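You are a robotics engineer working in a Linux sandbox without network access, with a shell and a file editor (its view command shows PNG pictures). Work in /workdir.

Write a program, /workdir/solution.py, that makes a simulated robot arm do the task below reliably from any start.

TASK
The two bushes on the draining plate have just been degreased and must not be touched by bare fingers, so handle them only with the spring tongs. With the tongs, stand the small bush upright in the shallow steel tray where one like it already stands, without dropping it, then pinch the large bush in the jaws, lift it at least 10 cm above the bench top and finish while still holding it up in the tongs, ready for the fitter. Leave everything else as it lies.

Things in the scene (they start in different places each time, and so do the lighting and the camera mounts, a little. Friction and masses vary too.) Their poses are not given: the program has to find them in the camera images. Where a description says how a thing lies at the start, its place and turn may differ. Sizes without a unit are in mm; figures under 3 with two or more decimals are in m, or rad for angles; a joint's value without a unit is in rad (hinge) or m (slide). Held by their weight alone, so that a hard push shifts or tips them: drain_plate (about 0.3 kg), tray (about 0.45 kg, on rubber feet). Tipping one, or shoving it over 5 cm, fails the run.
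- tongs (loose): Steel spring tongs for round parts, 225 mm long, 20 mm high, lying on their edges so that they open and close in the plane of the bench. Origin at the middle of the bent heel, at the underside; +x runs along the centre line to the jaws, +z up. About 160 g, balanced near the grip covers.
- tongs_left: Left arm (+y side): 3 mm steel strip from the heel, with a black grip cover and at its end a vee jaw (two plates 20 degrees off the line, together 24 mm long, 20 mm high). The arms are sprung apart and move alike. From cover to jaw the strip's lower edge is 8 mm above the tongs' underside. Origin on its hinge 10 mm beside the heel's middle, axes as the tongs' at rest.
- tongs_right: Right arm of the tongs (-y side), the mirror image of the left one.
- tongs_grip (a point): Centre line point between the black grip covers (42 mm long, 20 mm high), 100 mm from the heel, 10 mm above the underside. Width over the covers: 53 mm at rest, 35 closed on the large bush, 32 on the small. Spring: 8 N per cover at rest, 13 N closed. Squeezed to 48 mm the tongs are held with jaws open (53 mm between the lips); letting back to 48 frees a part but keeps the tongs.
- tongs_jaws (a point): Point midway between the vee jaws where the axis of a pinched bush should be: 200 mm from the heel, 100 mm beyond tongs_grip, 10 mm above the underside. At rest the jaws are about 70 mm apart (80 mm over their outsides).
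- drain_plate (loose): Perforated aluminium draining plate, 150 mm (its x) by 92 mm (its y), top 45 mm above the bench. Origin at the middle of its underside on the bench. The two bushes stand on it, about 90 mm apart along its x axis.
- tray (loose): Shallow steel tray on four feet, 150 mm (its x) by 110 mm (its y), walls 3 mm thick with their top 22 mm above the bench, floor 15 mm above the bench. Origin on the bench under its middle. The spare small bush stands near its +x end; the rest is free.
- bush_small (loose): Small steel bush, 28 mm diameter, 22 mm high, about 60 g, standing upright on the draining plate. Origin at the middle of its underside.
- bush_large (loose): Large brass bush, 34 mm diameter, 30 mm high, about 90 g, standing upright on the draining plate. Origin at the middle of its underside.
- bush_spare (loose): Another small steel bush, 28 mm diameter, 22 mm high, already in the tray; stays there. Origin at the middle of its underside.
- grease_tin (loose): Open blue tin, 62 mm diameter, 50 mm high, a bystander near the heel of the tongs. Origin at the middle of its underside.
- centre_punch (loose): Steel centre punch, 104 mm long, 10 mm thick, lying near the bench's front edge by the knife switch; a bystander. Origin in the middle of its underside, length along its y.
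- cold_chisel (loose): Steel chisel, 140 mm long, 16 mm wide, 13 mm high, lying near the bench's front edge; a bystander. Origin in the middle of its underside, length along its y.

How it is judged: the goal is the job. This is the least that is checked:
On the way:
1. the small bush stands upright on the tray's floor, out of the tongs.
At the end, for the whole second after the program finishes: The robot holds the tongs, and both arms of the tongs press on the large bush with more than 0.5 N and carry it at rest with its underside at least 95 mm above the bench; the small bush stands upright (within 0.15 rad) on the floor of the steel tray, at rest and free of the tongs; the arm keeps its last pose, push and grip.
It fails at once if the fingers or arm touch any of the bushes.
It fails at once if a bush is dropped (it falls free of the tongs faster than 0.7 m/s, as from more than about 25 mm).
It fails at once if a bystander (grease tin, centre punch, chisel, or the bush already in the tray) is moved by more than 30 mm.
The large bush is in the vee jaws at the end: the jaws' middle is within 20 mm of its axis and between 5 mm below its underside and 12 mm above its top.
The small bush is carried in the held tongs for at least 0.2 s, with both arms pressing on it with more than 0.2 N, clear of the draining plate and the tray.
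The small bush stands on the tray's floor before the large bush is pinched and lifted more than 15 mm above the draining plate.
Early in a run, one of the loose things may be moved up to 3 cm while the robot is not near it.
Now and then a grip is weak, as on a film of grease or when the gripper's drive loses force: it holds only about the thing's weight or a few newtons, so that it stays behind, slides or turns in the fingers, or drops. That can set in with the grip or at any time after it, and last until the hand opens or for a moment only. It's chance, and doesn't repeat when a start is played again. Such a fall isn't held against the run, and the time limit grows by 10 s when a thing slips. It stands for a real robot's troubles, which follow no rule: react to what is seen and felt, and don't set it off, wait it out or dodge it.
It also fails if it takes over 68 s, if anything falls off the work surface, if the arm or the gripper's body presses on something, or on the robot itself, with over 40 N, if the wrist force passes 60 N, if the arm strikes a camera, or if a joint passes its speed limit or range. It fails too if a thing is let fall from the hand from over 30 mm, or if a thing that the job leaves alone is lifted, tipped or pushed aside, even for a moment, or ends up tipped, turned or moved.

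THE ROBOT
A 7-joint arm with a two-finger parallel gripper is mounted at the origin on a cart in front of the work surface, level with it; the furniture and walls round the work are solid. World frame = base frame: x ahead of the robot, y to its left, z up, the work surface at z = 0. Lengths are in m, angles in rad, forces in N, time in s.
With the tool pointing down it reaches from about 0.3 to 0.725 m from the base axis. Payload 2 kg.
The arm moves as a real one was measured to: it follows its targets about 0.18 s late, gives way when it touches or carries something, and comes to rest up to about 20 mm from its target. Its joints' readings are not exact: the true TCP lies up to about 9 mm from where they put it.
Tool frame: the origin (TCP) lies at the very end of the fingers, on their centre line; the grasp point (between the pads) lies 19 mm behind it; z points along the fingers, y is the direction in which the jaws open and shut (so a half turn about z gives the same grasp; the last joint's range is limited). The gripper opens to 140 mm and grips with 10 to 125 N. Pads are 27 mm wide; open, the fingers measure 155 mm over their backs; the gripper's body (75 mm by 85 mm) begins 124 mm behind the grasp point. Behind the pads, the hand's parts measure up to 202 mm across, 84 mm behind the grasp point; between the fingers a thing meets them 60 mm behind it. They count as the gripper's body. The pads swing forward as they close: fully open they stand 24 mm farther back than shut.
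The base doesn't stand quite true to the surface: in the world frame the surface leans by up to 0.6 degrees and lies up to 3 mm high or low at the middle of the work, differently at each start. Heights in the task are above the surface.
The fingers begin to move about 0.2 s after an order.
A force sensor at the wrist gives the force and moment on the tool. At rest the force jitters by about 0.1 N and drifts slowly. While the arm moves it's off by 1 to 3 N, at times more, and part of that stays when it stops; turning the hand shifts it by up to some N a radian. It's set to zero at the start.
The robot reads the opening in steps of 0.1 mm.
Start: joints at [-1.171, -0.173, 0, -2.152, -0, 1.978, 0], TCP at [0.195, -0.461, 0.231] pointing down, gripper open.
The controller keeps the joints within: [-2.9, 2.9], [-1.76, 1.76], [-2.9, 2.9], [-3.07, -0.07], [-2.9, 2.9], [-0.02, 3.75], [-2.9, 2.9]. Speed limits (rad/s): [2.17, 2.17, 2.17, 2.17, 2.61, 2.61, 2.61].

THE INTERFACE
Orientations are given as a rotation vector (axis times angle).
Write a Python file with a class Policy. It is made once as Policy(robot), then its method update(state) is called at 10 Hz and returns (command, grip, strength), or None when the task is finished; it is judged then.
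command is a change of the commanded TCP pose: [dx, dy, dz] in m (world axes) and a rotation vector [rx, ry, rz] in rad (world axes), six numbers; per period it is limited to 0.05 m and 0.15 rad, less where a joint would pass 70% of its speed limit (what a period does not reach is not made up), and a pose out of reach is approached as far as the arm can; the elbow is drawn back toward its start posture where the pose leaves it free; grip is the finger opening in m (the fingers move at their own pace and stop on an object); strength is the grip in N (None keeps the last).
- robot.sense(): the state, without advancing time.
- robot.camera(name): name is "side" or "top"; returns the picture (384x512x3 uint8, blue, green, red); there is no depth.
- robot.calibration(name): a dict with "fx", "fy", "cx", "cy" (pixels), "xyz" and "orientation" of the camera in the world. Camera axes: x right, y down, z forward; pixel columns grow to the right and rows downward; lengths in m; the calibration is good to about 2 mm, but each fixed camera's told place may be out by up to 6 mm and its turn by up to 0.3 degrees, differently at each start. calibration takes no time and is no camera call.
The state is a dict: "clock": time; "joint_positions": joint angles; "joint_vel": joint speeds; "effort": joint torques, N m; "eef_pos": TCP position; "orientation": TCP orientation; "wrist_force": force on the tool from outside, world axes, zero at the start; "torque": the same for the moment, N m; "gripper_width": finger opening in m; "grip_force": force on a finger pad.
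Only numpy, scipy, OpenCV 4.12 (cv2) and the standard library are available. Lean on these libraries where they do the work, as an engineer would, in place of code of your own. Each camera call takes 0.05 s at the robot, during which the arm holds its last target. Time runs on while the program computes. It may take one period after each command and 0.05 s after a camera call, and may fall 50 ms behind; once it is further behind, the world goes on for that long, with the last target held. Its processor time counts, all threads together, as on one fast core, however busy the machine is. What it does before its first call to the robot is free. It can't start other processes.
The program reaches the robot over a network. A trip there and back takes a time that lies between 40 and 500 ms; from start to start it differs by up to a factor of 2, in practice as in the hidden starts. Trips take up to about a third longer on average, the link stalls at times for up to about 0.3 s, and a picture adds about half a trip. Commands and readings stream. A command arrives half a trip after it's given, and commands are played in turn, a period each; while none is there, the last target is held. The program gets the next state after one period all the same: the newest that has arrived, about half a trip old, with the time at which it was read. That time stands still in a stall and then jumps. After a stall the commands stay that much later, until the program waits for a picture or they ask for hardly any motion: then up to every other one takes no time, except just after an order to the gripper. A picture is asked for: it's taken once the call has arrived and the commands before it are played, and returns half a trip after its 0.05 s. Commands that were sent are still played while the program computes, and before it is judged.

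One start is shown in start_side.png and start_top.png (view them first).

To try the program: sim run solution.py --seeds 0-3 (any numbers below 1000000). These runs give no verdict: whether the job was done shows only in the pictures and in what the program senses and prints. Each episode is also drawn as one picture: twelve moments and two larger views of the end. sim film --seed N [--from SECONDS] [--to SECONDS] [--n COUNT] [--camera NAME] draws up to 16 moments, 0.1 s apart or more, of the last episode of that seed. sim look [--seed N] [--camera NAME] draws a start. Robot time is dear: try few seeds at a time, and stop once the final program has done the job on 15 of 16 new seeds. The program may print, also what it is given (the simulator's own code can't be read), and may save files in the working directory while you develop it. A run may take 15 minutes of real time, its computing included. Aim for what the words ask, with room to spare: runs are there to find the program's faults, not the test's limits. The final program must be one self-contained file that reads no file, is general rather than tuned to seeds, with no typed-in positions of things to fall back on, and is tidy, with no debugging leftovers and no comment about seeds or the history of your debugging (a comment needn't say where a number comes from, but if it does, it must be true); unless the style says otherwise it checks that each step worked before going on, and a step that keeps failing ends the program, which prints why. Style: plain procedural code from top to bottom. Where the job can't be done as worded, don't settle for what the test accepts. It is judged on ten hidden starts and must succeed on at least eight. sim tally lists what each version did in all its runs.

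View /workdir/start_side.png

View /workdir/start_top.png

```bash
cd /workdir; ls -la; sim --help; sim run --help; sim look --help; sim film --help; nproc; python3 -c "import cv2,scipy,numpy;print(cv2.__version__,scipy.__version__,numpy.__version__)"
```

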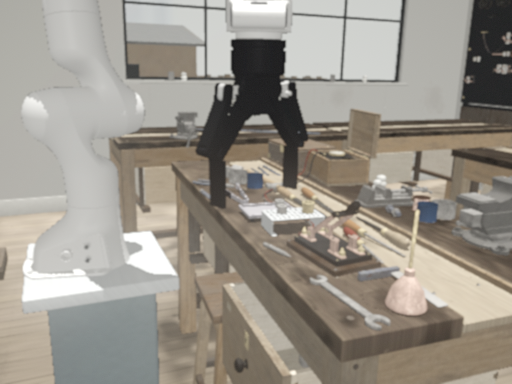

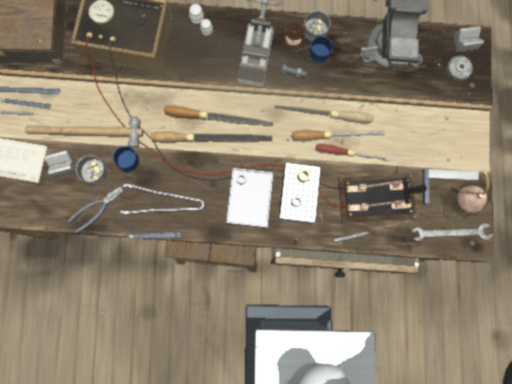

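```text
total 532
drwxr-xr-x  3 agent agent   4096 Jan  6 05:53 .
drwxr-xr-x 23 root  root    4096 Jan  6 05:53 ..
drwxr-xr-x  2 agent agent   4096 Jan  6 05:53 pics
-rw-r--r--  1 agent agent 235958 Jan  1  1970 start_side.png
-rw-r--r--  1 agent agent 291088 Jan  1  1970 start_top.png
usage: sim [-h] {run,look,film,tally} ...

positional arguments:
  {run,look,film,tally}

options:
  -h, --help            show this help message and exit
usage: sim run [-h] [--seeds SEEDS] [--film] program

positional arguments:
  program

options:
  -h, --help     show this help message and exit
  --seeds SEEDS
  --film
usage: sim look [-h] [--seed SEED] [--camera CAMERA]

options:
  -h, --help       show this help message and exit
  --seed SEED
  --camera CAMERA
usage: sim film [-h] [--seed SEED] [--from START] [--to STOP] [--n N]
                [--camera CAMERA]

options:
  -h, --help       show this help message and exit
  --seed SEED
  --from START
  --to STOP
  --n N
  --camera CAMERA
4
4.12.0 1.16.1 2.3.5
```

```bash
cd /workdir; cat > grab.py <<'E'
import numpy as np, cv2, pickle, time, os
class Policy:
    def __init__(s, robot):
        s.r=robot
    def update(s, st):
        r=s.r
        d={'st':st}
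        for n in ('top','side'):
            d[n]=r.camera(n); d[n+'_cal']=r.calibration(n)
            print(n,d[n+'_cal'], r.sense()['clock'])
        print(st)
        os.makedirs('data',exist_ok=True)
        k=len(os.listdir('data'))
        pickle.dump(d,open('data/g%d_%d.pkl'%(time.time_ns()//1000%10**10,os.getpid()),'wb'))
        return None
E
time sim run grab.py --seeds 0-1; ls -la data pics; sim look --seed 2; sim look --seed 2 --camera top; sim tally
```

```text
seed 0: ran (1.62 s)
  peaks (forces smoothed over 0.04 s; joint_speed as a share of its limit): {'wrist_N': 0.04, 'joint_speed': 0.0}
  printed:
    top {'fx': 498.7778055361695, 'fy': 498.7778055361695, 'cx': 251.96716250391447, 'cy': 192.95658154113733, 'xyz': array([0.30066616, 0.20667199, 1.36046532]), 'orientation': array([-2.14109572,  2.13606142, -0.16329466])} 0.125
    side {'fx': 483.9889868784483, 'fy': 483.9889868784483, 'cx': 259.86507406196404, 'cy': 194.30904967026578, 'xyz': array([-0.10304999, -1.09678131,  0.40685713]), 'orientation': array([-1.77112878,  0.4133159 , -0.28843528])} 0.2833
    {'clock': 0.0, 'joint_positions': array([-1.17100837e+00, -1.68061301e-01,  1.64695118e-05, -2.15085443e+00,
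           -2.06307777e-07,  1.97846435e+00,  1.62442128e-05]), 'joint_vel': array([-0.00237242, -0.00182449, -0.00175361, -0.000275  ,  0.00114517,
            0.00331827,  0.00038839]), 'effort': array([ -0.06085895, -26.16971698,  -0.23791415,  24.27504555,
             0.6528497 ,   2.65829821,  -0.06147403]), 'eef_pos': array([ 0.19456598, -0.46044405,  0.22893184]), 'orientation': array([-2.61631296,  1.73478237,  0.00566534]), 'wrist_force': array([0., 0., 0.]), 'torque': array([-0.00264227, -0.00170912, -0.00397439]), 'grip_force': 0.0, 'gripper_width': 0.139986}
seed 1: ran (1.57 s)
  peaks (forces smoothed over 0.04 s; joint_speed as a share of its limit): {'wrist_N': 0.06, 'joint_speed': 0.0}
  printed:
    top {'fx': 498.7778055361695, 'fy': 498.7778055361695, 'cx': 251.96716250391447, 'cy': 192.95658154113733, 'xyz': array([0.31141725, 0.20429484, 1.35462115]), 'orientation': array([-2.1401177 ,  2.18077636, -0.13995718])} 0.1083
    side {'fx': 483.9889868784483, 'fy': 483.9889868784483, 'cx': 259.86507406196404, 'cy': 194.30904967026578, 'xyz': array([-0.08191415, -1.08926563,  0.43982951]), 'orientation': array([-1.81304184,  0.40787626, -0.2824033 ])} 0.25
    {'clock': 0.0, 'joint_positions': array([-1.17099808e+00, -1.68058135e-01,  1.98046947e-06, -2.15086657e+00,
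            2.82892309e-06,  1.97849152e+00, -4.46584244e-06]), 'joint_vel': array([-0.00193138, -0.00011548,  0.00263998,  0.00192367,  0.00102684,
            0.00101548,  0.0012127 ]), 'effort': array([  0.19739823, -26.2306781 ,   0.06600469,  24.27185961,
             0.67045499,   2.6552347 ,  -0.0624405 ]), 'eef_pos': array([ 0.19456673, -0.46044807,  0.22892688]), 'orientation': array([-2.61632825,  1.73476329,  0.00564527]), 'wrist_force': array([0., 0., 0.]), 'torque': array([ 0.00392196, -0.00897328,  0.00265483]), 'grip_force': 0.0, 'gripper_width': 0.139986}
2 run
data:
total 2320
drwxr-xr-x 2 agent agent    4096 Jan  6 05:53 .
drwxr-xr-x 4 agent agent    4096 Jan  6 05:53 ..
-rw-r--r-- 1 agent agent 1180917 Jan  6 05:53 g4828062547_869.pkl
-rw-r--r-- 1 agent agent 1180917 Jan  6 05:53 g4828093347_870.pkl

pics:
total 8
drwxr-xr-x 2 agent agent 4096 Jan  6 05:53 .
drwxr-xr-x 4 agent agent 4096 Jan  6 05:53 ..
picture: /workdir/pics/look_1.png
picture: /workdir/pics/look_2.png
version 1, grab.py: 2 runs, on seeds 0-1; peak wrist force 0 N, highest fall 0 mm, largest shift of a thing to be left alone 2 mm
The program as it stands hasn't run.

real	0m17.905s
user	0m0.044s
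sys	0m0.008s
```

```bash
cd /workdir; sim run grab.py --seeds 2-13 | grep -E "seed|top|side" | cut -c1-260; ls data; python3 -c "
import cv2;print(cv2.imread('pics/look_2.png').shape)"
```

View /workdir/pics/look_2.png

```text
seed 2: ran (1.55 s)
    top {'fx': 498.7778055361695, 'fy': 498.7778055361695, 'cx': 251.96716250391447, 'cy': 192.95658154113733, 'xyz': array([0.28404796, 0.18644328, 1.38106458]), 'orientation': array([-2.10349631,  2.16805534, -0.15154932])} 0.1
    side {'fx': 483.9889868784483, 'fy': 483.9889868784483, 'cx': 259.86507406196404, 'cy': 194.30904967026578, 'xyz': array([-0.08120416, -1.09749995,  0.41897322]), 'orientation': array([-1.77080975,  0.39629653, -0.28464276])} 0.225
seed 3: ran (1.52 s)
    top {'fx': 498.7778055361695, 'fy': 498.7778055361695, 'cx': 251.96716250391447, 'cy': 192.95658154113733, 'xyz': array([0.28808143, 0.19164466, 1.37263088]), 'orientation': array([-2.12727675,  2.15488281, -0.15262961])} 0.0917
    side {'fx': 483.9889868784483, 'fy': 483.9889868784483, 'cx': 259.86507406196404, 'cy': 194.30904967026578, 'xyz': array([-0.10766882, -1.09822236,  0.41420543]), 'orientation': array([-1.80154189,  0.36334284, -0.33443576])} 0.2083
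seed 4: ran (1.57 s)
    top {'fx': 498.7778055361695, 'fy': 498.7778055361695, 'cx': 251.96716250391447, 'cy': 192.95658154113733, 'xyz': array([0.31033585, 0.2041445 , 1.35386967]), 'orientation': array([-2.11126372,  2.18028912, -0.17269251])} 0.1167
    side {'fx': 483.9889868784483, 'fy': 483.9889868784483, 'cx': 259.86507406196404, 'cy': 194.30904967026578, 'xyz': array([-0.09392896, -1.08745781,  0.44374128]), 'orientation': array([-1.79885316,  0.38614147, -0.32110735])} 0.25
seed 5: ran (1.52 s)
    top {'fx': 498.7778055361695, 'fy': 498.7778055361695, 'cx': 251.96716250391447, 'cy': 192.95658154113733, 'xyz': array([0.27707354, 0.1900919 , 1.37897188]), 'orientation': array([-2.11171916,  2.1550621 , -0.16831854])} 0.1
    side {'fx': 483.9889868784483, 'fy': 483.9889868784483, 'cx': 259.86507406196404, 'cy': 194.30904967026578, 'xyz': array([-0.07450604, -1.10325737,  0.40842454]), 'orientation': array([-1.77773603,  0.38484804, -0.26729286])} 0.2083
seed 6: ran (1.57 s)
    top {'fx': 498.7778055361695, 'fy': 498.7778055361695, 'cx': 251.96716250391447, 'cy': 192.95658154113733, 'xyz': array([0.29445245, 0.18081617, 1.38454461]), 'orientation': array([-2.17081437,  2.12050338, -0.14674115])} 0.1083
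    side {'fx': 483.9889868784483, 'fy': 483.9889868784483, 'cx': 259.86507406196404, 'cy': 194.30904967026578, 'xyz': array([-0.09714342, -1.10031989,  0.43986628]), 'orientation': array([-1.79911568,  0.38829197, -0.29670022])} 0.25
seed 7: ran (1.58 s)
    top {'fx': 498.7778055361695, 'fy': 498.7778055361695, 'cx': 251.96716250391447, 'cy': 192.95658154113733, 'xyz': array([0.29519941, 0.20151431, 1.35048663]), 'orientation': array([-2.13938853,  2.1706682 , -0.17488283])} 0.1167
    side {'fx': 483.9889868784483, 'fy': 483.9889868784483, 'cx': 259.86507406196404, 'cy': 194.30904967026578, 'xyz': array([-0.10319702, -1.11676119,  0.39349167]), 'orientation': array([-1.77080958,  0.359057  , -0.31794754])} 0.2583
seed 8: ran (1.58 s)
    top {'fx': 498.7778055361695, 'fy': 498.7778055361695, 'cx': 251.96716250391447, 'cy': 192.95658154113733, 'xyz': array([0.28046219, 0.20953926, 1.37215592]), 'orientation': array([-2.11190106,  2.17132611, -0.19037593])} 0.1167
    side {'fx': 483.9889868784483, 'fy': 483.9889868784483, 'cx': 259.86507406196404, 'cy': 194.30904967026578, 'xyz': array([-0.0731242 , -1.08603889,  0.43105674]), 'orientation': array([-1.80386122,  0.41541498, -0.28674442])} 0.2583
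seed 9: ran (1.53 s)
    top {'fx': 498.7778055361695, 'fy': 498.7778055361695, 'cx': 251.96716250391447, 'cy': 192.95658154113733, 'xyz': array([0.28367777, 0.20207387, 1.37773569]), 'orientation': array([-2.14372202,  2.1236823 , -0.16164462])} 0.1
    side {'fx': 483.9889868784483, 'fy': 483.9889868784483, 'cx': 259.86507406196404, 'cy': 194.30904967026578, 'xyz': array([-0.08150904, -1.11272596,  0.4259951 ]), 'orientation': array([-1.79560652,  0.36941195, -0.30068511])} 0.2083
seed 10: ran (1.57 s)
    top {'fx': 498.7778055361695, 'fy': 498.7778055361695, 'cx': 251.96716250391447, 'cy': 192.95658154113733, 'xyz': array([0.29884421, 0.19296864, 1.38645184]), 'orientation': array([-2.1203297 ,  2.18201267, -0.16264625])} 0.1083
    side {'fx': 483.9889868784483, 'fy': 483.9889868784483, 'cx': 259.86507406196404, 'cy': 194.30904967026578, 'xyz': array([-0.08571289, -1.07580895,  0.41177606]), 'orientation': array([-1.78468565,  0.36180368, -0.30927327])} 0.2417
seed 11: ran (1.59 s)
    top {'fx': 498.7778055361695, 'fy': 498.7778055361695, 'cx': 251.96716250391447, 'cy': 192.95658154113733, 'xyz': array([0.27248407, 0.20489139, 1.34755754]), 'orientation': array([-2.14097208,  2.11903931, -0.19288959])} 0.1167
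    side {'fx': 483.9889868784483, 'fy': 483.9889868784483, 'cx': 259.86507406196404, 'cy': 194.30904967026578, 'xyz': array([-0.09946926, -1.09582706,  0.41555201]), 'orientation': array([-1.77943632,  0.36004876, -0.31539134])} 0.2667
seed 12: ran (1.53 s)
    top {'fx': 498.7778055361695, 'fy': 498.7778055361695, 'cx': 251.96716250391447, 'cy': 192.95658154113733, 'xyz': array([0.27232289, 0.20082898, 1.38260205]), 'orientation': array([-2.164729  ,  2.11177526, -0.18515226])} 0.1
    side {'fx': 483.9889868784483, 'fy': 483.9889868784483, 'cx': 259.86507406196404, 'cy': 194.30904967026578, 'xyz': array([-0.08306242, -1.10397706,  0.43478744]), 'orientation': array([-1.79203529,  0.37149163, -0.30405606])} 0.2167
seed 13: ran (1.52 s)
    top {'fx': 498.7778055361695, 'fy': 498.7778055361695, 'cx': 251.96716250391447, 'cy': 192.95658154113733, 'xyz': array([0.30847746, 0.18419282, 1.36101516]), 'orientation': array([-2.12312878,  2.16677376, -0.12102431])} 0.0917
    side {'fx': 483.9889868784483, 'fy': 483.9889868784483, 'cx': 259.86507406196404, 'cy': 194.30904967026578, 'xyz': array([-0.07361403, -1.11339802,  0.41557959]), 'orientation': array([-1.76947436,  0.40314522, -0.27742019])} 0.2083
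g4828062547_869.pkl
g4828093347_870.pkl
g4859191897_929.pkl
g4859357443_930.pkl
g4860040981_932.pkl
g4860058129_938.pkl
g4872511406_964.pkl
g4874583911_967.pkl
g4876294989_970.pkl
g4880372938_973.pkl
g4885224708_996.pkl
g4889199482_1002.pkl
g4889958935_999.pkl
g4892845264_1010.pkl
(384, 512, 3)
```

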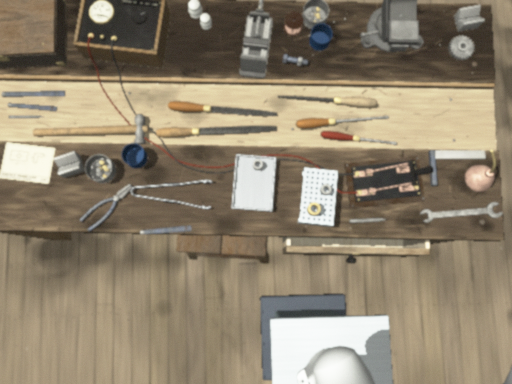

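```bash
cd /workdir; cat > util.py <<'E'
import numpy as np, cv2, pickle, glob
from scipy.spatial.transform import Rotation as Rot
def load(): return [pickle.load(open(f,'rb')) for f in sorted(glob.glob('data/g*.pkl'))]
def proj(c,P):
    q=(np.asarray(P)-c['xyz'])@Rot.from_rotvec(c['orientation']).as_matrix()
    return np.stack([c['fx']*q[...,0]/q[...,2]+c['cx'],c['fy']*q[...,1]/q[...,2]+c['cy']],-1)
def rect(img,c,z,x0,x1,y0,y1,res):
    xs=np.arange(x1,x0,-res); ys=np.arange(y1,y0,-res)
    X,Y=np.meshgrid(xs,ys,indexing='ij')
    uv=proj(c,np.stack([X,Y,X*0+z],-1)).astype(np.float32)
    return cv2.remap(img,uv[...,0],uv[...,1],cv2.INTER_CUBIC)
E
python3 -c "
from util import *
D=load()
ims=[rect(d['top'],d['top_cal'],0.01,0.33,0.68,-0.15,0.72,0.001) for d in D]
cv2.imwrite('pics/a.png',np.vstack([np.hstack(ims[i:i+2]) for i in range(0,8,2)]))
cv2.imwrite('pics/b.png',np.vstack([np.hstack(ims[i:i+2]) for i in range(8,14,2)]))
ims=[cv2.resize(d['side'][130:270,170:370],None,fx=4,fy=4,interpolation=cv2.INTER_CUBIC) for d in D[:4]]
cv2.imwrite('pics/c.png',np.vstack([np.hstack(ims[i:i+2]) for i in range(0,4,2)]))
"
```

View /workdir/pics/a.png

View /workdir/pics/b.png

View /workdir/pics/c.png

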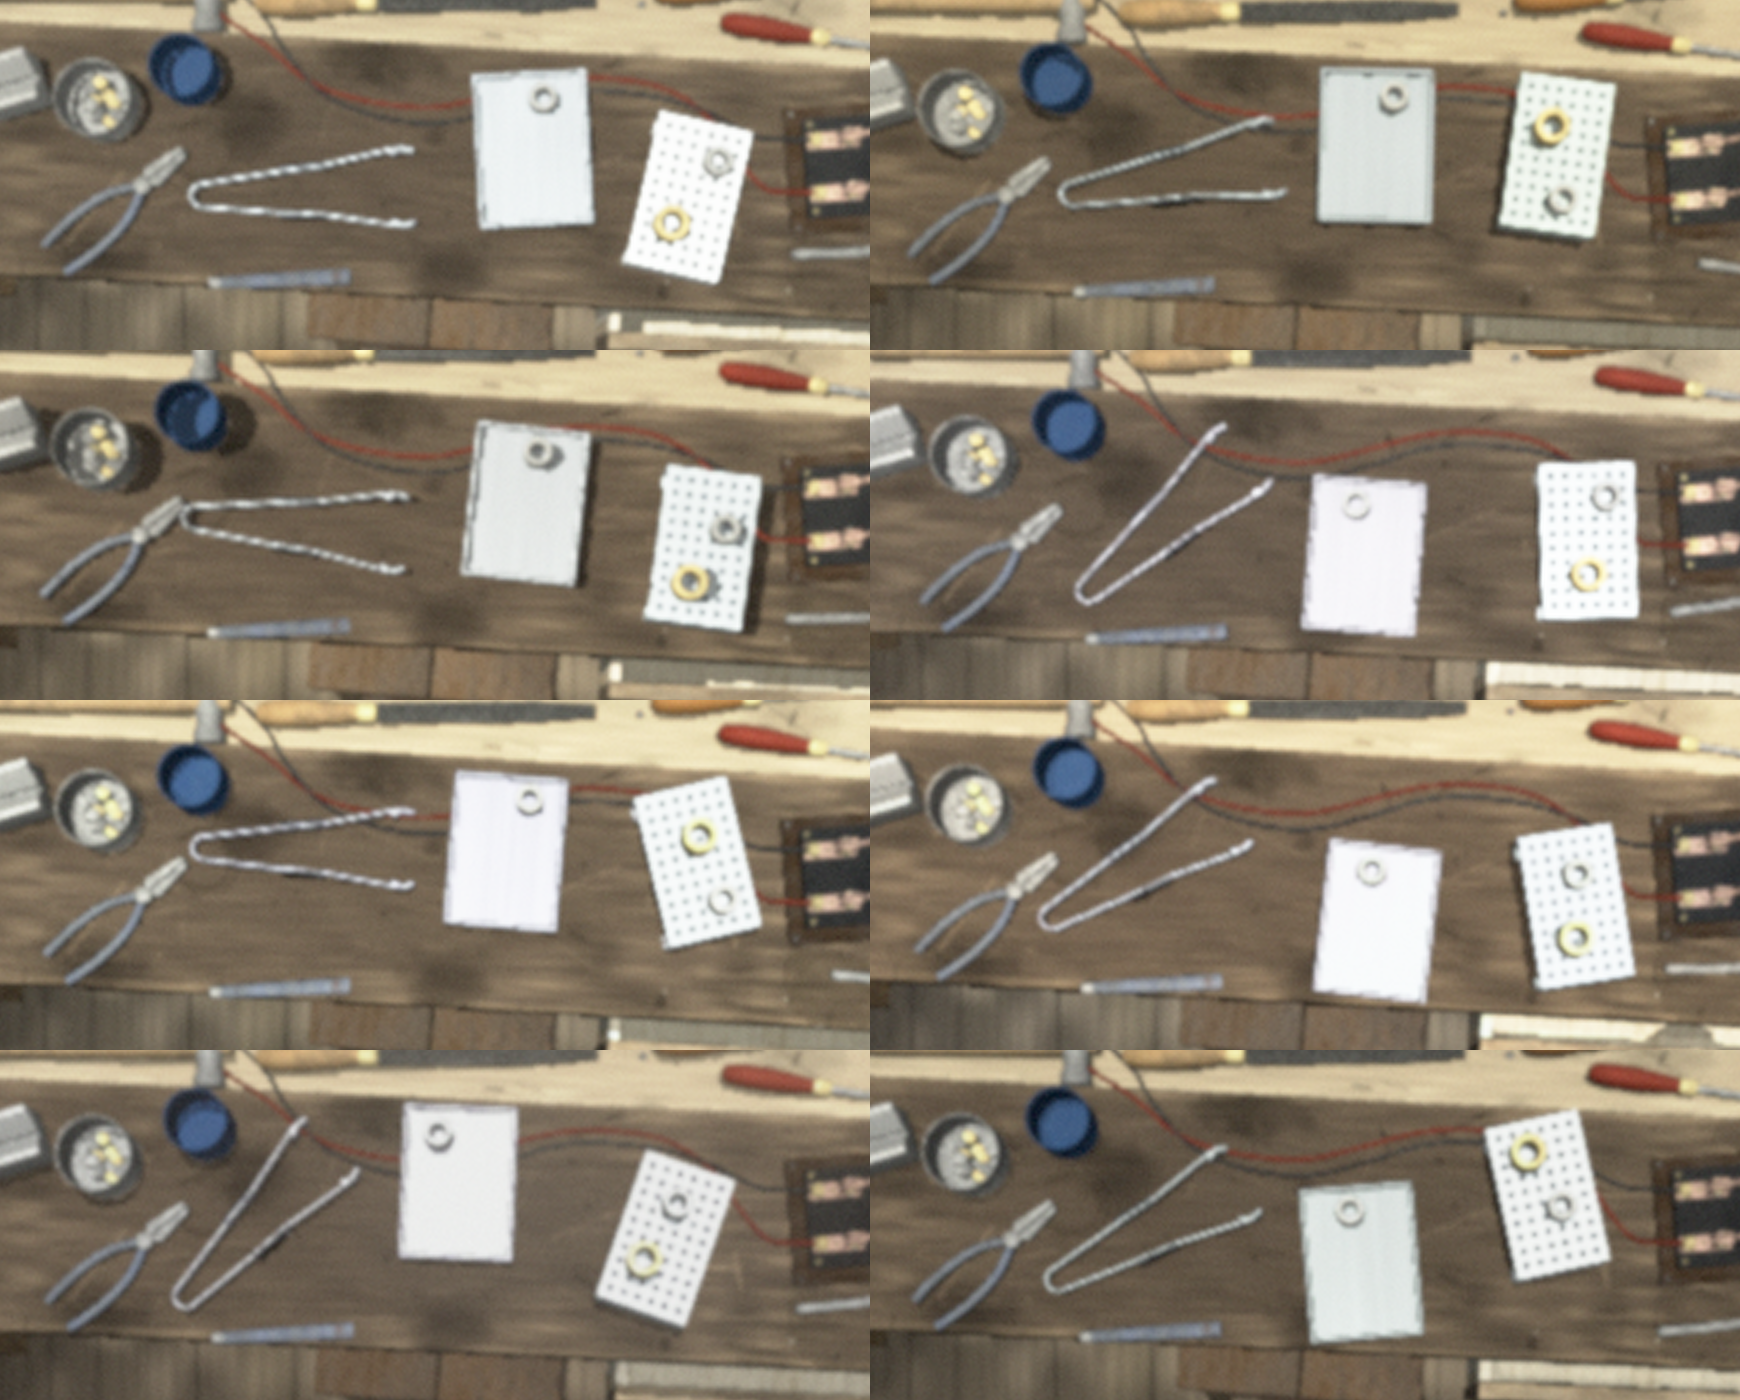

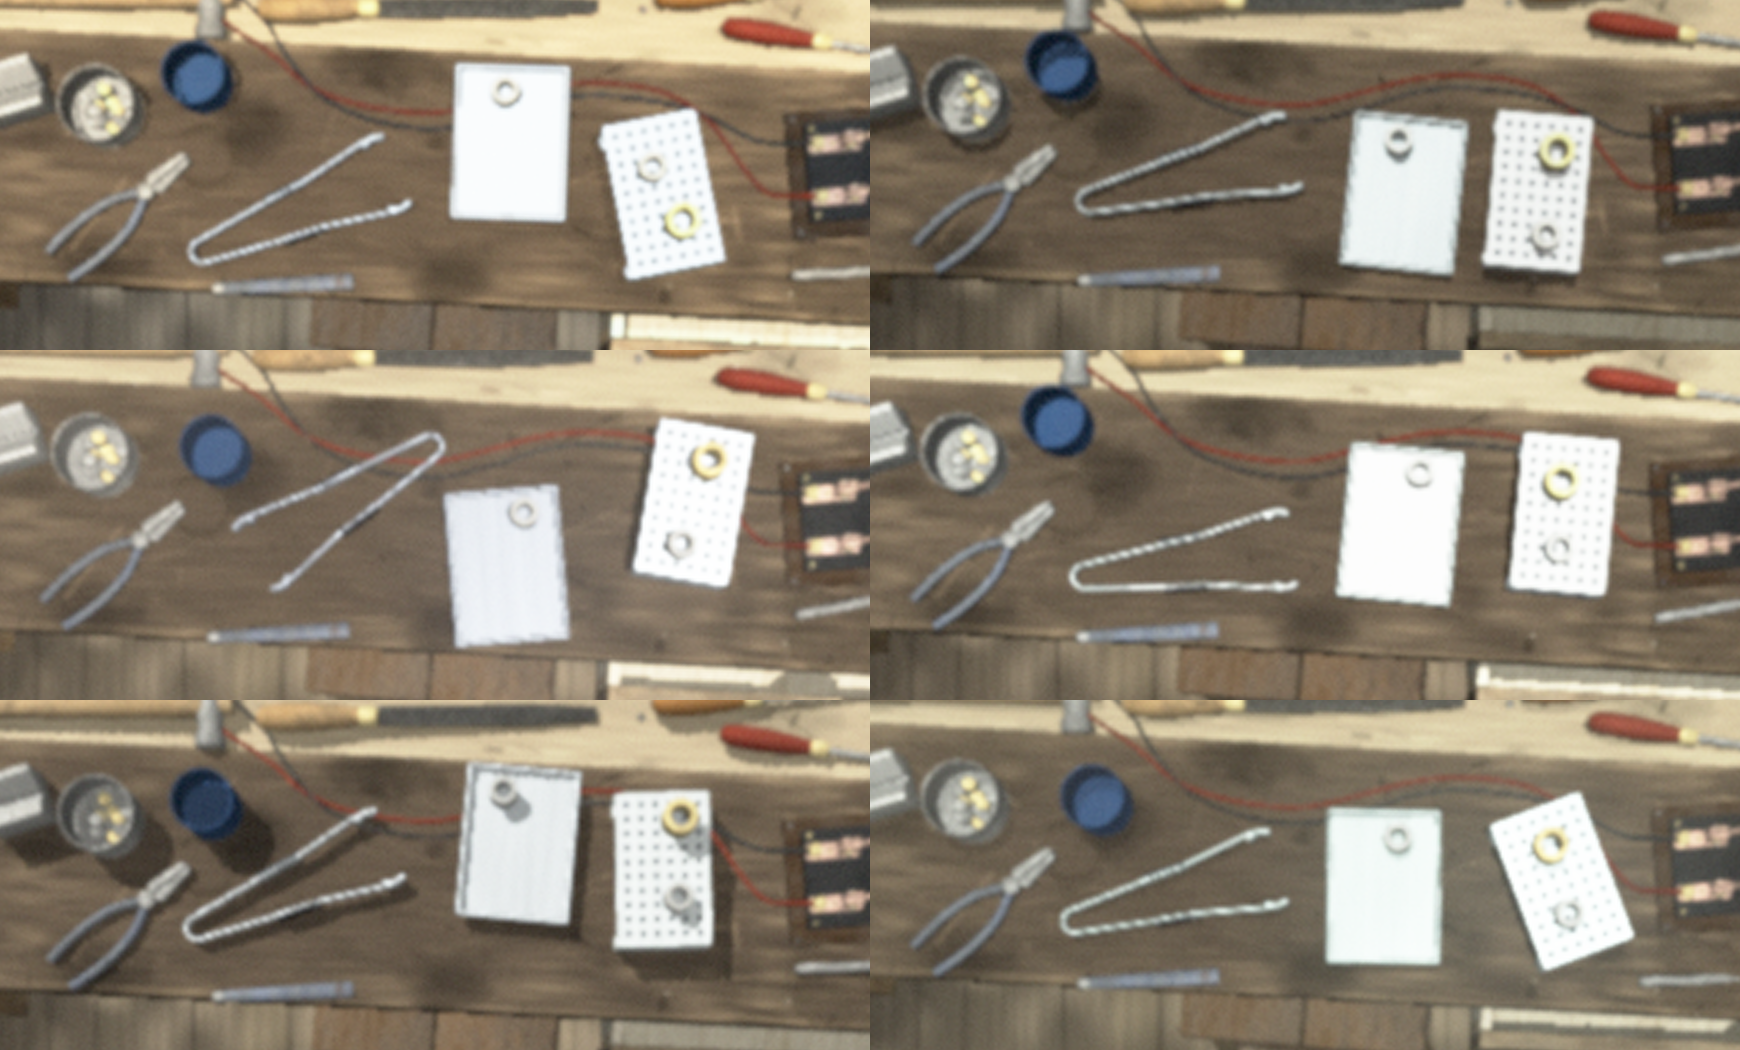

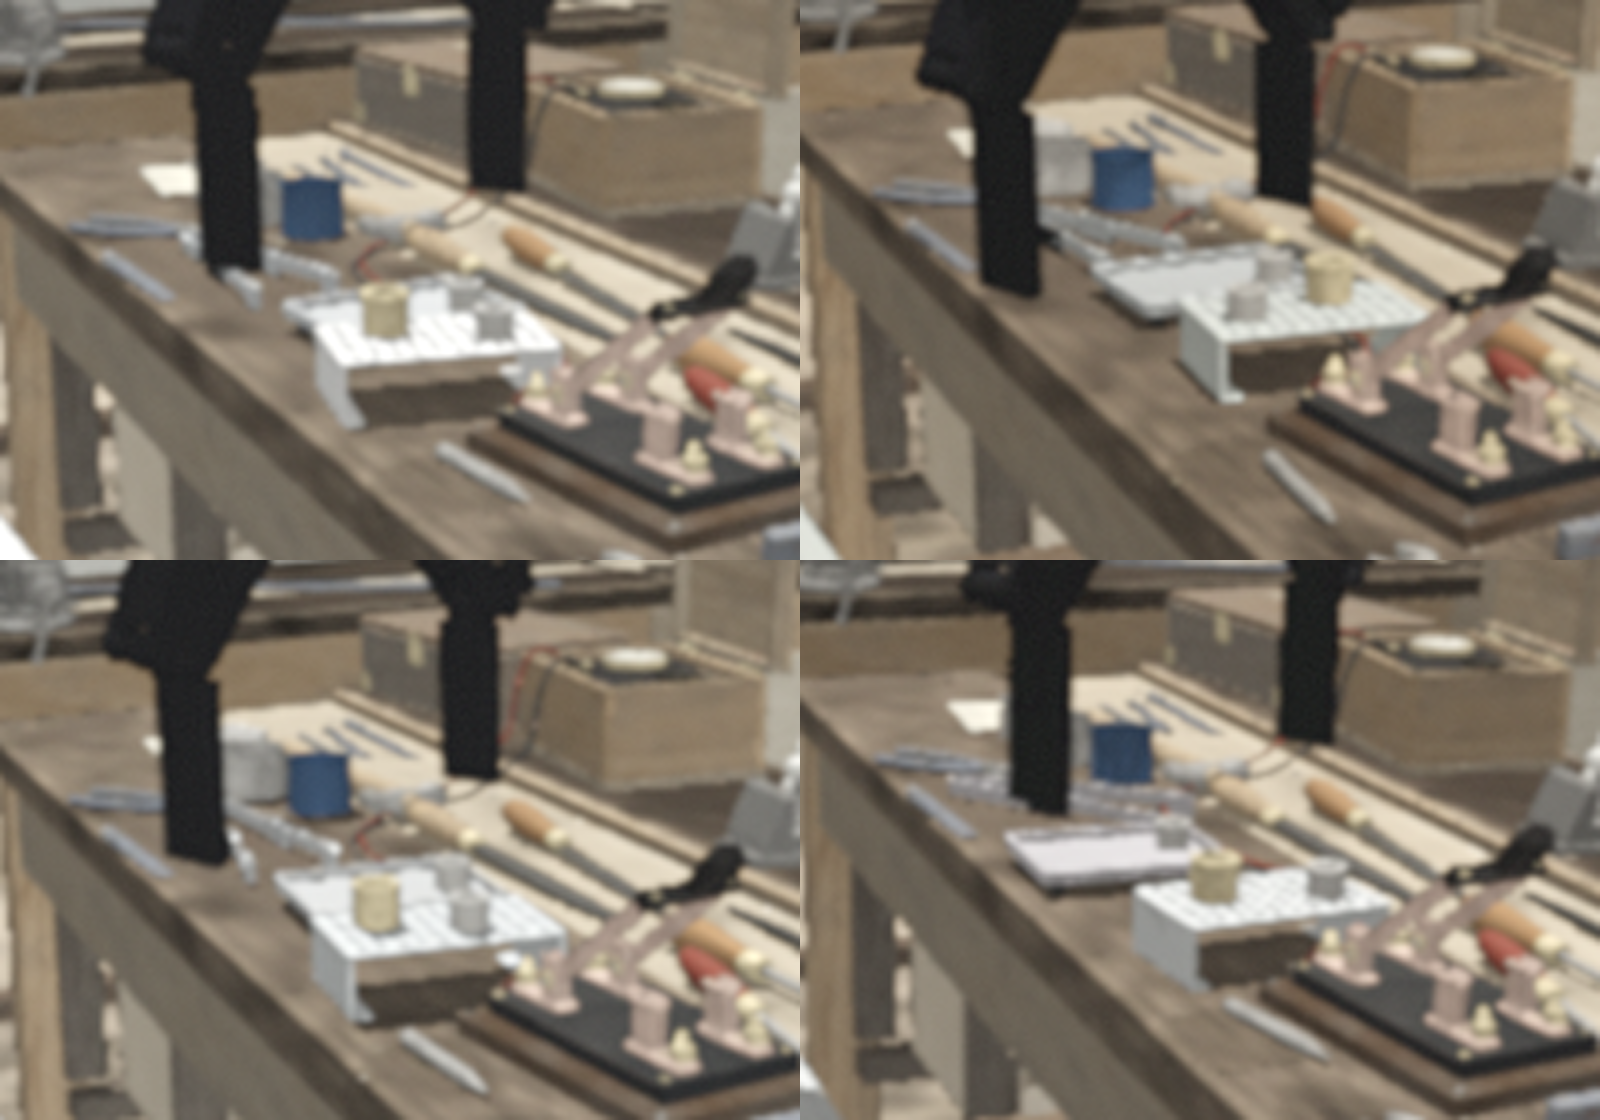

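```bash
cd /workdir; cat > t1.py <<'E'
from util import *
import time
from scipy.optimize import minimize
from scipy.ndimage import map_coordinates
D=load()
def outline():
    a=np.linspace(np.pi/2,3*np.pi/2,9)
    heel=np.c_[.0115+.01*np.cos(a),.01*np.sin(a)]
    t=np.linspace(0,1,50)[:,None]
    arm=np.array([.0115,.01])*(1-t)+t*np.array([.212,.037])
    return np.vstack([heel,arm,arm*[1,-1]])
M=outline()
out=[]
for d in D:
    t0=time.time()
    g=d['top'].min(2).astype(np.float32)
    res=.003;x0,x1,y0,y1=.25,.8,-.35,.75
    r=rect(g,d['top_cal'],.02,x0,x1,y0,y1,res)
    th=cv2.GaussianBlur(np.minimum(cv2.morphologyEx(r,cv2.MORPH_TOPHAT,np.ones((5,5))),70),(0,0),.8)
    best=[]
    for yaw in np.radians(np.arange(0,360,3)):
        c,s=np.cos(yaw),np.sin(yaw)
        p=(M-[.11,0])@np.array([[c,s],[-s,c]])
        T=np.zeros((85,85),np.float32); ij=np.round(42-p/res).astype(int); T[ij[:,0],ij[:,1]]=1
        T=cv2.GaussianBlur(T,(0,0),.8); T=T-cv2.GaussianBlur(T,(0,0),3)
        sc=cv2.filter2D(th,-1,T)/np.abs(T).sum()
        _,v,_,l=cv2.minMaxLoc(sc); best.append((v,x1-l[1]*res-.11*c,y1-l[0]*res-.11*s,yaw))
    best.sort(reverse=True); b=best[0]
    sec=[q for q in best if np.hypot(q[1]-b[1],q[2]-b[2])>.05][0]
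    def W(p,M,z):
        c,s=np.cos(p[2]),np.sin(p[2]); q=M@np.array([[c,s],[-s,c]])+p[:2]
        return np.concatenate([q,q[...,:1]*0+z],-1)
    gs=cv2.GaussianBlur(g,(0,0),.7)-cv2.GaussianBlur(g,(0,0),3)
    f=lambda p:-map_coordinates(gs,proj(d['top_cal'],W(p,M,.02)).T[::-1],order=1).mean()
    p=minimize(f,b[1:],method='Nelder-Mead',options=dict(initial_simplex=np.array(b[1:])+np.vstack([[0,0,0],np.diag([.002,.002,.02])]))).x
    print(np.round(b,3),np.round(sec,3),np.round(p,4),time.time()-t0)
    X,Y=np.meshgrid(np.arange(-.02,.24,.0002),np.arange(.06,-.06,-.0002))
    uv=proj(d['top_cal'],W(p,np.stack([X,Y],-1),.02)).astype(np.float32)
    out.append(cv2.remap(d['top'],uv[...,0],uv[...,1],cv2.INTER_CUBIC))
m=np.mean(out,0).astype(np.uint8)
g=m.min(2).astype(float)
for x in range(0,225,5):
    col=g[:,int((x+20)/.2)]
    print(x, round(60-.2*col[:300].argmax(),1), round(60-.2*(300+col[300:].argmax()),1), col[:300].max(), col[300:].max())
print('heel',g[300].argmax()*.2-20)
cv2.imwrite('pics/a.png',np.vstack([m,out[0]]))
E
python3 t1.py
```

View /workdir/pics/a.png

```text
[23.195  0.482  0.53   4.765] [11.361  0.525  0.303  1.885] [0.4833 0.5287 4.7572] 2.812439441680908
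[19.34   0.48   0.528  4.922] [10.421  0.556  0.316  2.042] [0.4829 0.5286 4.8982] 2.1189236640930176
[19.509  0.509  0.533  4.66 ] [10.552  0.529  0.309  1.78 ] [0.5125 0.5368 4.6387] 2.1713926792144775
[23.906  0.429  0.508  5.445] [11.934  0.608  0.371  2.251] [0.4311 0.5085 5.4292] 2.2964553833007812
[21.164  0.53   0.527  4.712] [10.436  0.578  0.304  1.571] [0.5315 0.5267 4.7092] 2.672185182571411
[22.876  0.457  0.545  5.236] [11.696  0.603  0.385  2.094] [0.4551 0.5468 5.2496] 2.62697434425354
[20.646  0.425  0.543  5.498] [10.384  0.59   0.438  2.356] [0.4238 0.5417 5.5209] 2.1159279346466064
[20.601  0.442  0.539  5.236] [10.25   0.578  0.363  2.356] [0.4436 0.5424 5.2112] 2.0393285751342773
[23.413  0.422  0.526  5.131] [11.929  0.539  0.335  2.251] [0.4231 0.5283 5.1146] 2.0857512950897217
[21.869  0.475  0.511  4.974] [11.486  0.561  0.301  2.094] [0.4756 0.5114 4.9582] 2.086322069168091
[22.991  0.59   0.28   2.147] [11.268  0.509  0.488  5.288] [0.5884 0.2791 2.1325] 2.087007522583008
[21.459  0.45   0.514  4.869] [11.713  0.436  0.296  1.728] [0.4506 0.5171 4.8517] 2.040073871612549
[24.334  0.446  0.532  5.131] [11.731  0.566  0.338  2.251] [0.4464 0.5323 5.1295] 2.2423183917999268
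[23.366  0.457  0.523  4.974] [11.958  0.543  0.316  2.094] [0.4548 0.5268 4.9803] 2.676689863204956
0 1.8 0.0 162.0 162.0
5 8.4 -7.8 170.0 169.0
10 11.2 -10.8 170.0 165.0
15 11.8 -11.6 177.0 168.0
20 12.2 -12.4 177.0 175.0
25 13.2 -12.8 172.0 177.0
30 13.6 -13.4 175.0 180.0
35 14.2 -13.8 175.0 173.0
40 15.0 -14.4 172.0 174.0
45 15.4 -15.2 170.0 168.0
50 16.2 -16.0 176.0 169.0
55 16.6 -16.2 181.0 170.0
60 17.0 -16.8 172.0 184.0
65 17.4 -17.8 175.0 179.0
70 18.2 -18.2 179.0 179.0
75 18.6 -18.8 171.0 175.0
80 19.2 -19.4 171.0 167.0
85 20.2 -20.2 176.0 172.0
90 20.8 -20.4 172.0 177.0
95 21.2 -20.6 169.0 173.0
100 22.0 -20.8 164.0 164.0
105 22.2 -21.2 166.0 157.0
110 22.6 -21.8 159.0 154.0
115 23.2 -22.2 149.0 156.0
120 23.6 -22.8 151.0 151.0
125 23.8 -23.0 154.0 147.0
130 24.6 -23.6 148.0 151.0
135 25.6 -24.8 169.0 172.0
140 26.2 -25.4 177.0 170.0
145 27.2 -26.6 176.0 177.0
150 28.2 -27.2 176.0 171.0
155 28.8 -28.2 173.0 177.0
160 29.8 -29.4 178.0 178.0
165 30.6 -30.4 173.0 176.0
170 32.0 -31.6 173.0 175.0
175 32.4 -32.2 174.0 174.0
180 33.6 -33.2 172.0 186.0
185 34.6 -34.2 171.0 184.0
190 35.6 -35.2 171.0 175.0
195 36.4 -36.2 176.0 176.0
200 36.4 -35.8 203.0 200.0
205 36.6 -36.2 213.0 218.0
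210 37.6 -37.4 197.0 198.0
215 37.4 -37.0 195.0 199.0
220 36.0 -36.0 181.0 180.0
heel 1.4000000000000021
```

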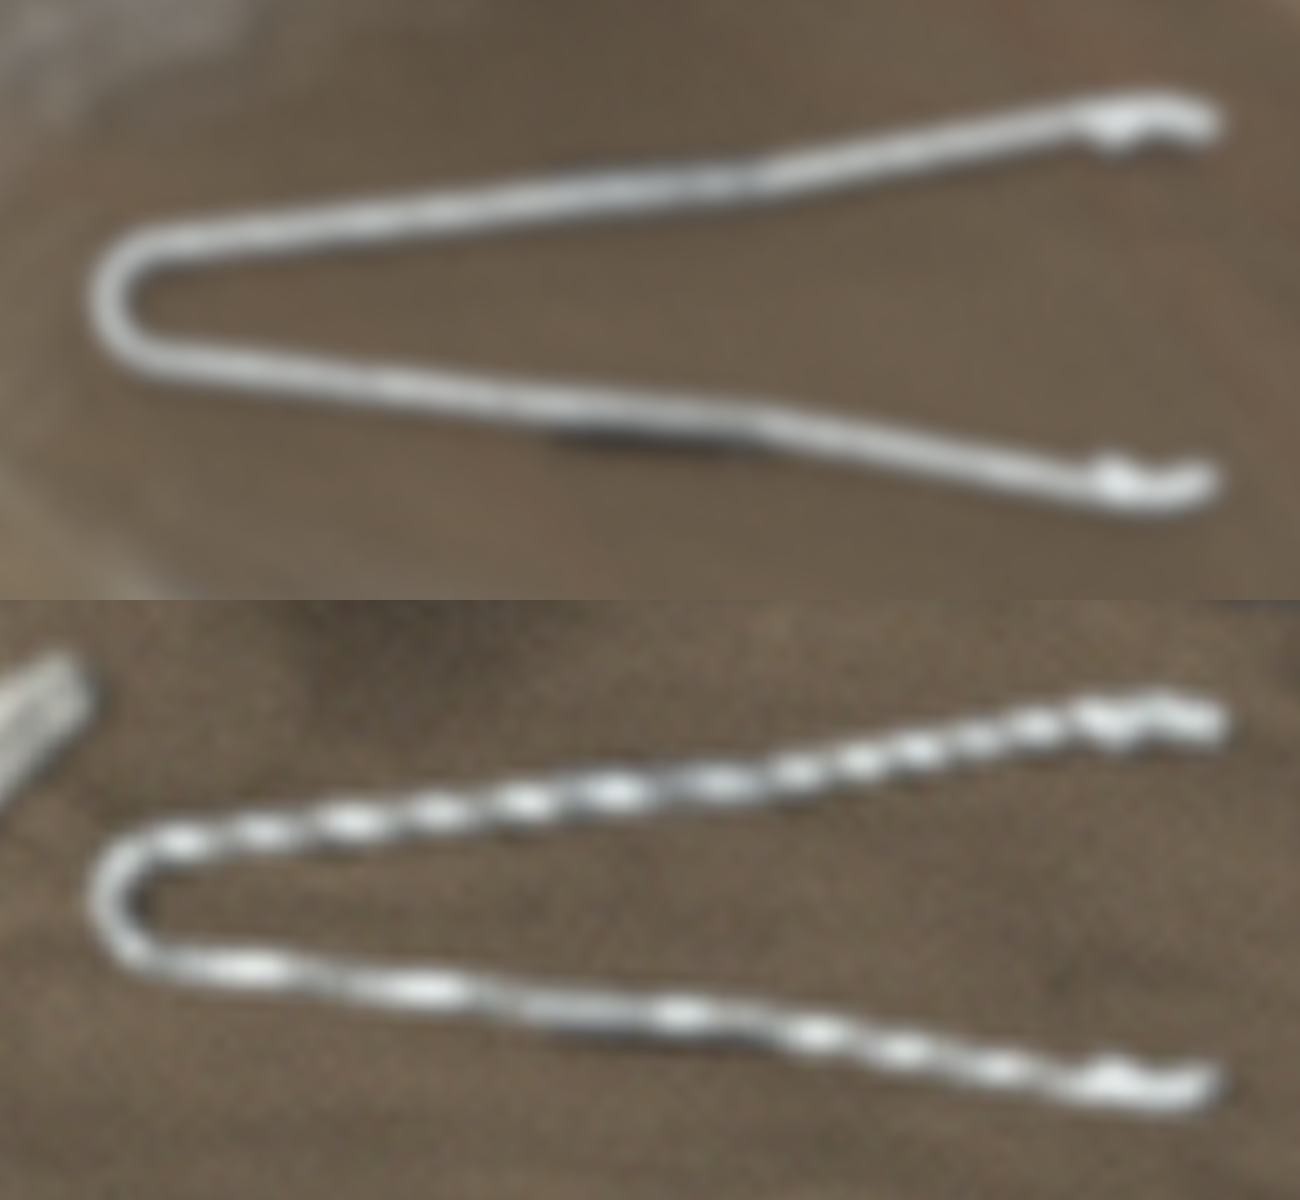

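```bash
cd /workdir; cat > vis.py <<'E'
import cv2
import numpy as np
from scipy.ndimage import map_coordinates
from scipy.optimize import least_squares, minimize
from scipy.spatial.transform import Rotation as Rot
cv2.setNumThreads(1)
REACH=(0.25,0.78,-0.35,0.75)

def project(cal, pts):
    q = (np.asarray(pts) - cal["xyz"]) @ Rot.from_rotvec(cal["orientation"]).as_matrix()
    return q[..., :2] / q[..., 2:] * [cal["fx"], cal["fy"]] + [cal["cx"], cal["cy"]]
def sample(img, cal, pts):
    uv = project(cal, pts)
    return map_coordinates(img, [uv[..., 1], uv[..., 0]], order=1, mode="nearest")
def turn(yaw): return Rot.from_rotvec([0,0,yaw]).as_matrix()
def plan_view(img, cal, z, box, res):
    x, y = np.meshgrid(np.arange(box[0], box[1], res), np.arange(box[2], box[3], res))
    uv = project(cal, np.dstack([x, y, np.full_like(x, z)])).astype(np.float32)
    return cv2.remap(img, uv, None, cv2.INTER_LINEAR)
def tongs_outline(closing=0.0):
    knots = np.array([[0,10.8],[121,24.0],[185,36.0],[200,37.4],[211,35.5]])/1000
    x = np.arange(0.002,0.212,0.003)
    arm = np.c_[x, np.interp(x,*knots.T)-closing*x]
    a = np.linspace(0.5*np.pi,1.5*np.pi,13)
    xy=np.vstack([0.0105*np.c_[np.cos(a),np.sin(a)],arm,arm*[1,-1]])
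    return np.c_[xy,np.full(len(xy),0.02)]
def ridges(img):
    g=img.min(2).astype(np.float32)
    return cv2.GaussianBlur(g,(0,0),.7)-cv2.GaussianBlur(g,(0,0),2.0)
def find_tongs(img,cal,z=0.0):
    res=.004
    top=cv2.morphologyEx(img.min(2),cv2.MORPH_TOPHAT,np.ones((5,5),np.uint8))
    top=np.minimum(top,70).astype(np.float32)
    view=plan_view(cv2.GaussianBlur(top,(0,0),1.2)-cv2.GaussianBlur(top,(0,0),4),cal,z+.02,REACH,res)
    h,w=view.shape; pad=32
    view=np.pad(view,pad)
    M=tongs_outline()[::3]-[.1,0,0]
    best=(-1,)
    for yaw in np.radians(np.arange(0,360,3)):
        sc=np.zeros((h,w),np.float32)
        for i,j in np.rint((M@turn(yaw).T)[:,:2]/res).astype(int)+pad:
            sc+=view[j:j+h,i:i+w]
        _,v,_,l=cv2.minMaxLoc(sc)
        best=max(best,(v/len(M),REACH[0]+l[0]*res,REACH[2]+l[1]*res,yaw))
    r=ridges(img); M=tongs_outline()-[.1,0,0]
    f=lambda p:-sample(r,cal,M@turn(p[2]).T+[p[0],p[1],z]).mean()
    p=np.array(best[1:])
    o=minimize(f,p,method='Nelder-Mead',options=dict(initial_simplex=p+np.vstack([[0,0,0],np.diag([.002,.002,.02])]),xatol=1e-4,fatol=.01))
    return o.x,-o.fun,best[0]
def find_slab(img,cal,z,size):
    res=.002
    v=plan_view(img,cal,z,REACH,res).astype(np.float32)
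    lo,hi=v.min(2),v.max(2)
    m=((lo>140)&(v[...,2]-v[...,0]<22)).astype(np.uint8)
    m=cv2.morphologyEx(m,cv2.MORPH_OPEN,np.ones((5,5),np.uint8))
    m=cv2.morphologyEx(m,cv2.MORPH_CLOSE,np.ones((3,3),np.uint8))
    out=[]
    for c in cv2.findContours(m,cv2.RETR_EXTERNAL,cv2.CHAIN_APPROX_SIMPLE)[0]:
        (u,w),(a,b),ang=cv2.minAreaRect(c)
        if a<b: a,b,ang=b,a,ang+90
        yaw=(np.radians(ang)+np.pi/2)%np.pi-np.pi/2
        out.append((np.hypot(a*res-size[0],b*res-size[1]),REACH[0]+u*res,REACH[2]+w*res,yaw,a*res,b*res))
    out.sort()
    return out[0],out[1]
def find_ring(img,cal,centre,yaw,size,z,radius,brass):
    res=.001
    box=(centre[0]-.1,centre[0]+.1,centre[1]-.1,centre[1]+.1)
    v=plan_view(img,cal,z,box,res).astype(np.float32)
    f=v[...,2]-v[...,0] if brass else -v[...,2]
    y,x=np.mgrid[-25:26,-25:26]*res; r=np.hypot(x,y)
    ring=((r<radius)&(r>.6*radius)).astype(np.float32)
    rest=((r>radius+.002)&(r<radius+.006)).astype(np.float32)
    sc=cv2.filter2D(f,-1,ring/ring.sum()-rest/rest.sum())
    X,Y=np.meshgrid(np.arange(sc.shape[1])*res-.1,np.arange(sc.shape[0])*res-.1)
    loc=np.dstack([X,Y])@turn(yaw)[:2,:2]
    sc[(np.abs(loc)>np.array(size)/2-.01).any(2)]=-99
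    return sc,box
E
cat > t2.py <<'E'
from util import load
from vis import *
import time
D=load(); ims=[]
for d in D:
    t=time.process_time()
    img,cal=d['top'],d['top_cal']
    p=find_tongs(img,cal); t1=time.process_time()
    pl=find_slab(img,cal,.045,(.15,.092)); tr=find_slab(img,cal,.022,(.15,.11))
    print(np.round(p[0],4),round(p[1],1),round(p[2],1),round(t1-t,2),np.round(pl[0],3),round(pl[1][0],3),np.round(tr[0],3),round(tr[1][0],3))
    sc,box=find_ring(img,cal,pl[0][1:3],pl[0][3],(.15,.092),.075,.017,True)
    _,v,_,l=cv2.minMaxLoc(sc); L=np.array([box[0],box[2]])+np.array(l)*.001
    sc,box=find_ring(img,cal,pl[0][1:3],pl[0][3],(.15,.092),.067,.014,False)
    cv2.circle(sc,l,45,-99,-1)
    _,v2,_,l=cv2.minMaxLoc(sc); S=np.array([box[0],box[2]])+np.array(l)*.001
    cv2.circle(sc,l,12,-99,-1)
    R=turn(pl[0][3])[:2,:2]
    print('     ',L.round(3),round(v),S.round(3),round(v2),round(sc.max()),((L-pl[0][1:3])@R).round(3),((S-pl[0][1:3])@R).round(3))
    row=[]
    for P,z,r in((L,.075,.017),(S,.067,.014)):
        row.append(cv2.circle(plan_view(img,cal,z,(P[0]-.03,P[0]+.02999,P[1]-.03,P[1]+.02999),.0005),(60,60),int(r/.0005),(0,0,255)))
    for P,z,r in((L,.075,.017),(S,.067,.014)):
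        uv=project(d['side_cal'],[*P,z-.012]); k=6
        A=np.array([[k,0,60-k*uv[0]],[0,k,60-k*uv[1]]])
        im=cv2.warpAffine(d['side'],A,(120,120),flags=cv2.INTER_CUBIC)
        a=np.linspace(0,6.28,30)
        for zz in(z,.045):
            q=project(d['side_cal'],np.c_[P[0]+r*np.cos(a),P[1]+r*np.sin(a),a*0+zz])@A[:,:2].T+A[:,2]
            cv2.polylines(im,[q.round().astype(np.int32)],True,(0,0,255))
        row.append(im)
    ims.append(np.vstack(row))
cv2.imwrite('pics/a.png',np.hstack(ims))
E
python3 t2.py
```

View /workdir/pics/a.png

```text
[0.4882 0.4185 4.7579] 35.8 24.7 0.18 [ 0.009  0.479  0.037 -0.227  0.156  0.099] 0.022 [0.008 0.53  0.188 0.048 0.155 0.115] 0.013
      [0.45  0.056] 54 [0.508 0.011] 39 9 [-0.033  0.012] [ 0.034 -0.019]
[0.5036 0.4198 4.899 ] 28.9 21.8 0.17 [ 0.004  0.52   0.037 -0.134  0.153  0.095] 0.02 [ 0.004  0.534  0.214 -0.023  0.153  0.114] 0.014
      [0.543 0.046] 56 [0.471 0.04 ] 55 18 [0.022 0.012] [-0.049 -0.004]
[0.5041 0.4256 4.6392] 30.2 21.5 0.12 [ 0.007  0.478  0.022 -0.133  0.154  0.098] 0.021 [ 0.007  0.525  0.195 -0.105  0.155  0.115] 0.013
      [0.44  0.038] 61 [ 0.489 -0.004] 48 28 [-0.04   0.011] [ 0.014 -0.024]
[0.5031 0.426  5.4281] 35.8 27.7 0.11 [0.009 0.485 0.008 0.    0.154 0.1  ] 0.022 [ 0.008  0.473  0.226 -0.077  0.155  0.116] 0.012
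      [0.448 0.011] 46 [ 0.522 -0.005] 36 13 [-0.037  0.003] [ 0.037 -0.013]
[0.5311 0.4169 4.7109] 32.6 25.3 0.12 [0.009 0.513 0.029 0.231 0.154 0.101] 0.021 [ 0.007  0.527  0.215 -0.087  0.155  0.115] 0.011
      [0.533 0.03 ] 40 [0.471 0.008] 28 12 [ 0.02  -0.004] [-0.046 -0.011]
[0.5118 0.4515 5.2497] 34.3 27.2 0.13 [0.007 0.469 0.019 0.157 0.154 0.097] 0.021 [ 0.007  0.458  0.213 -0.114  0.155  0.115] 0.013
      [0.434 0.023] 36 [0.495 0.024] 41 12 [-0.034  0.009] [0.026 0.001]
[0.5045 0.4645 5.5202] 29.5 23.3 0.13 [ 0.005  0.487  0.058 -0.335  0.154  0.096] 0.021 [ 0.007  0.547  0.262 -0.043  0.155  0.115] 0.014
      [0.462 0.082] 27 [0.512 0.051] 45 14 [-0.031  0.014] [0.026 0.002]
[0.4964 0.4451 5.2108] 29.2 23.9 0.12 [0.005 0.529 0.047 0.216 0.154 0.096] 0.019 [0.004 0.467 0.229 0.079 0.153 0.113] 0.014
      [0.564 0.069] 48 [0.511 0.039] 47 18 [0.039 0.014] [-0.019 -0.004]
[0.4666 0.426  5.1159] 36.4 27.5 0.12 [0.009 0.481 0.062 0.191 0.155 0.1  ] 0.022 [ 0.009  0.536  0.21  -0.033  0.156  0.116] 0.012
      [0.451 0.046] 46 [0.5   0.076] 28 9 [-0.032 -0.01 ] [0.021 0.01 ]
[0.5024 0.4043 4.9598] 32.1 25.4 0.12 [ 0.005  0.484  0.055 -0.081  0.153  0.096] 0.02 [ 0.006  0.486  0.187 -0.107  0.154  0.114] 0.013
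      [0.517 0.041] 39 [0.433 0.052] 44 13 [ 0.034 -0.011] [-0.051 -0.007]
[0.5302 0.3717 2.1329] 31.4 26.9 0.12 [ 0.009  0.521  0.031 -0.173  0.157  0.098] 0.022 [0.008 0.463 0.213 0.08  0.156 0.116] 0.015
      [0.557 0.02 ] 53 [0.478 0.049] 39 10 [ 0.037 -0.005] [-0.045  0.01 ]
[0.4659 0.4076 4.8496] 36.9 26.1 0.12 [ 0.008  0.51   0.03  -0.082  0.156  0.097] 0.022 [ 0.009  0.504  0.19  -0.098  0.156  0.116] 0.013
      [0.535 0.037] 36 [0.471 0.041] 31 9 [0.024 0.009] [-0.04   0.008]
[0.491  0.4318 5.1293] 37.2 28.5 0.14 [0.006 0.505 0.062 0.031 0.154 0.096] 0.021 [ 0.006  0.535  0.202 -0.083  0.154  0.115] 0.014
      [0.55  0.048] 55 [0.462 0.04 ] 38 35 [ 0.045 -0.015] [-0.044 -0.021]
[0.4842 0.4199 4.98  ] 34.9 27.3 0.13 [0.009 0.494 0.033 0.363 0.156 0.099] 0.02 [0.006 0.493 0.207 0.    0.154 0.114] 0.013
      [0.524 0.046] 46 [0.457 0.03 ] 31 9 [0.033 0.002] [-0.036  0.01 ]
```

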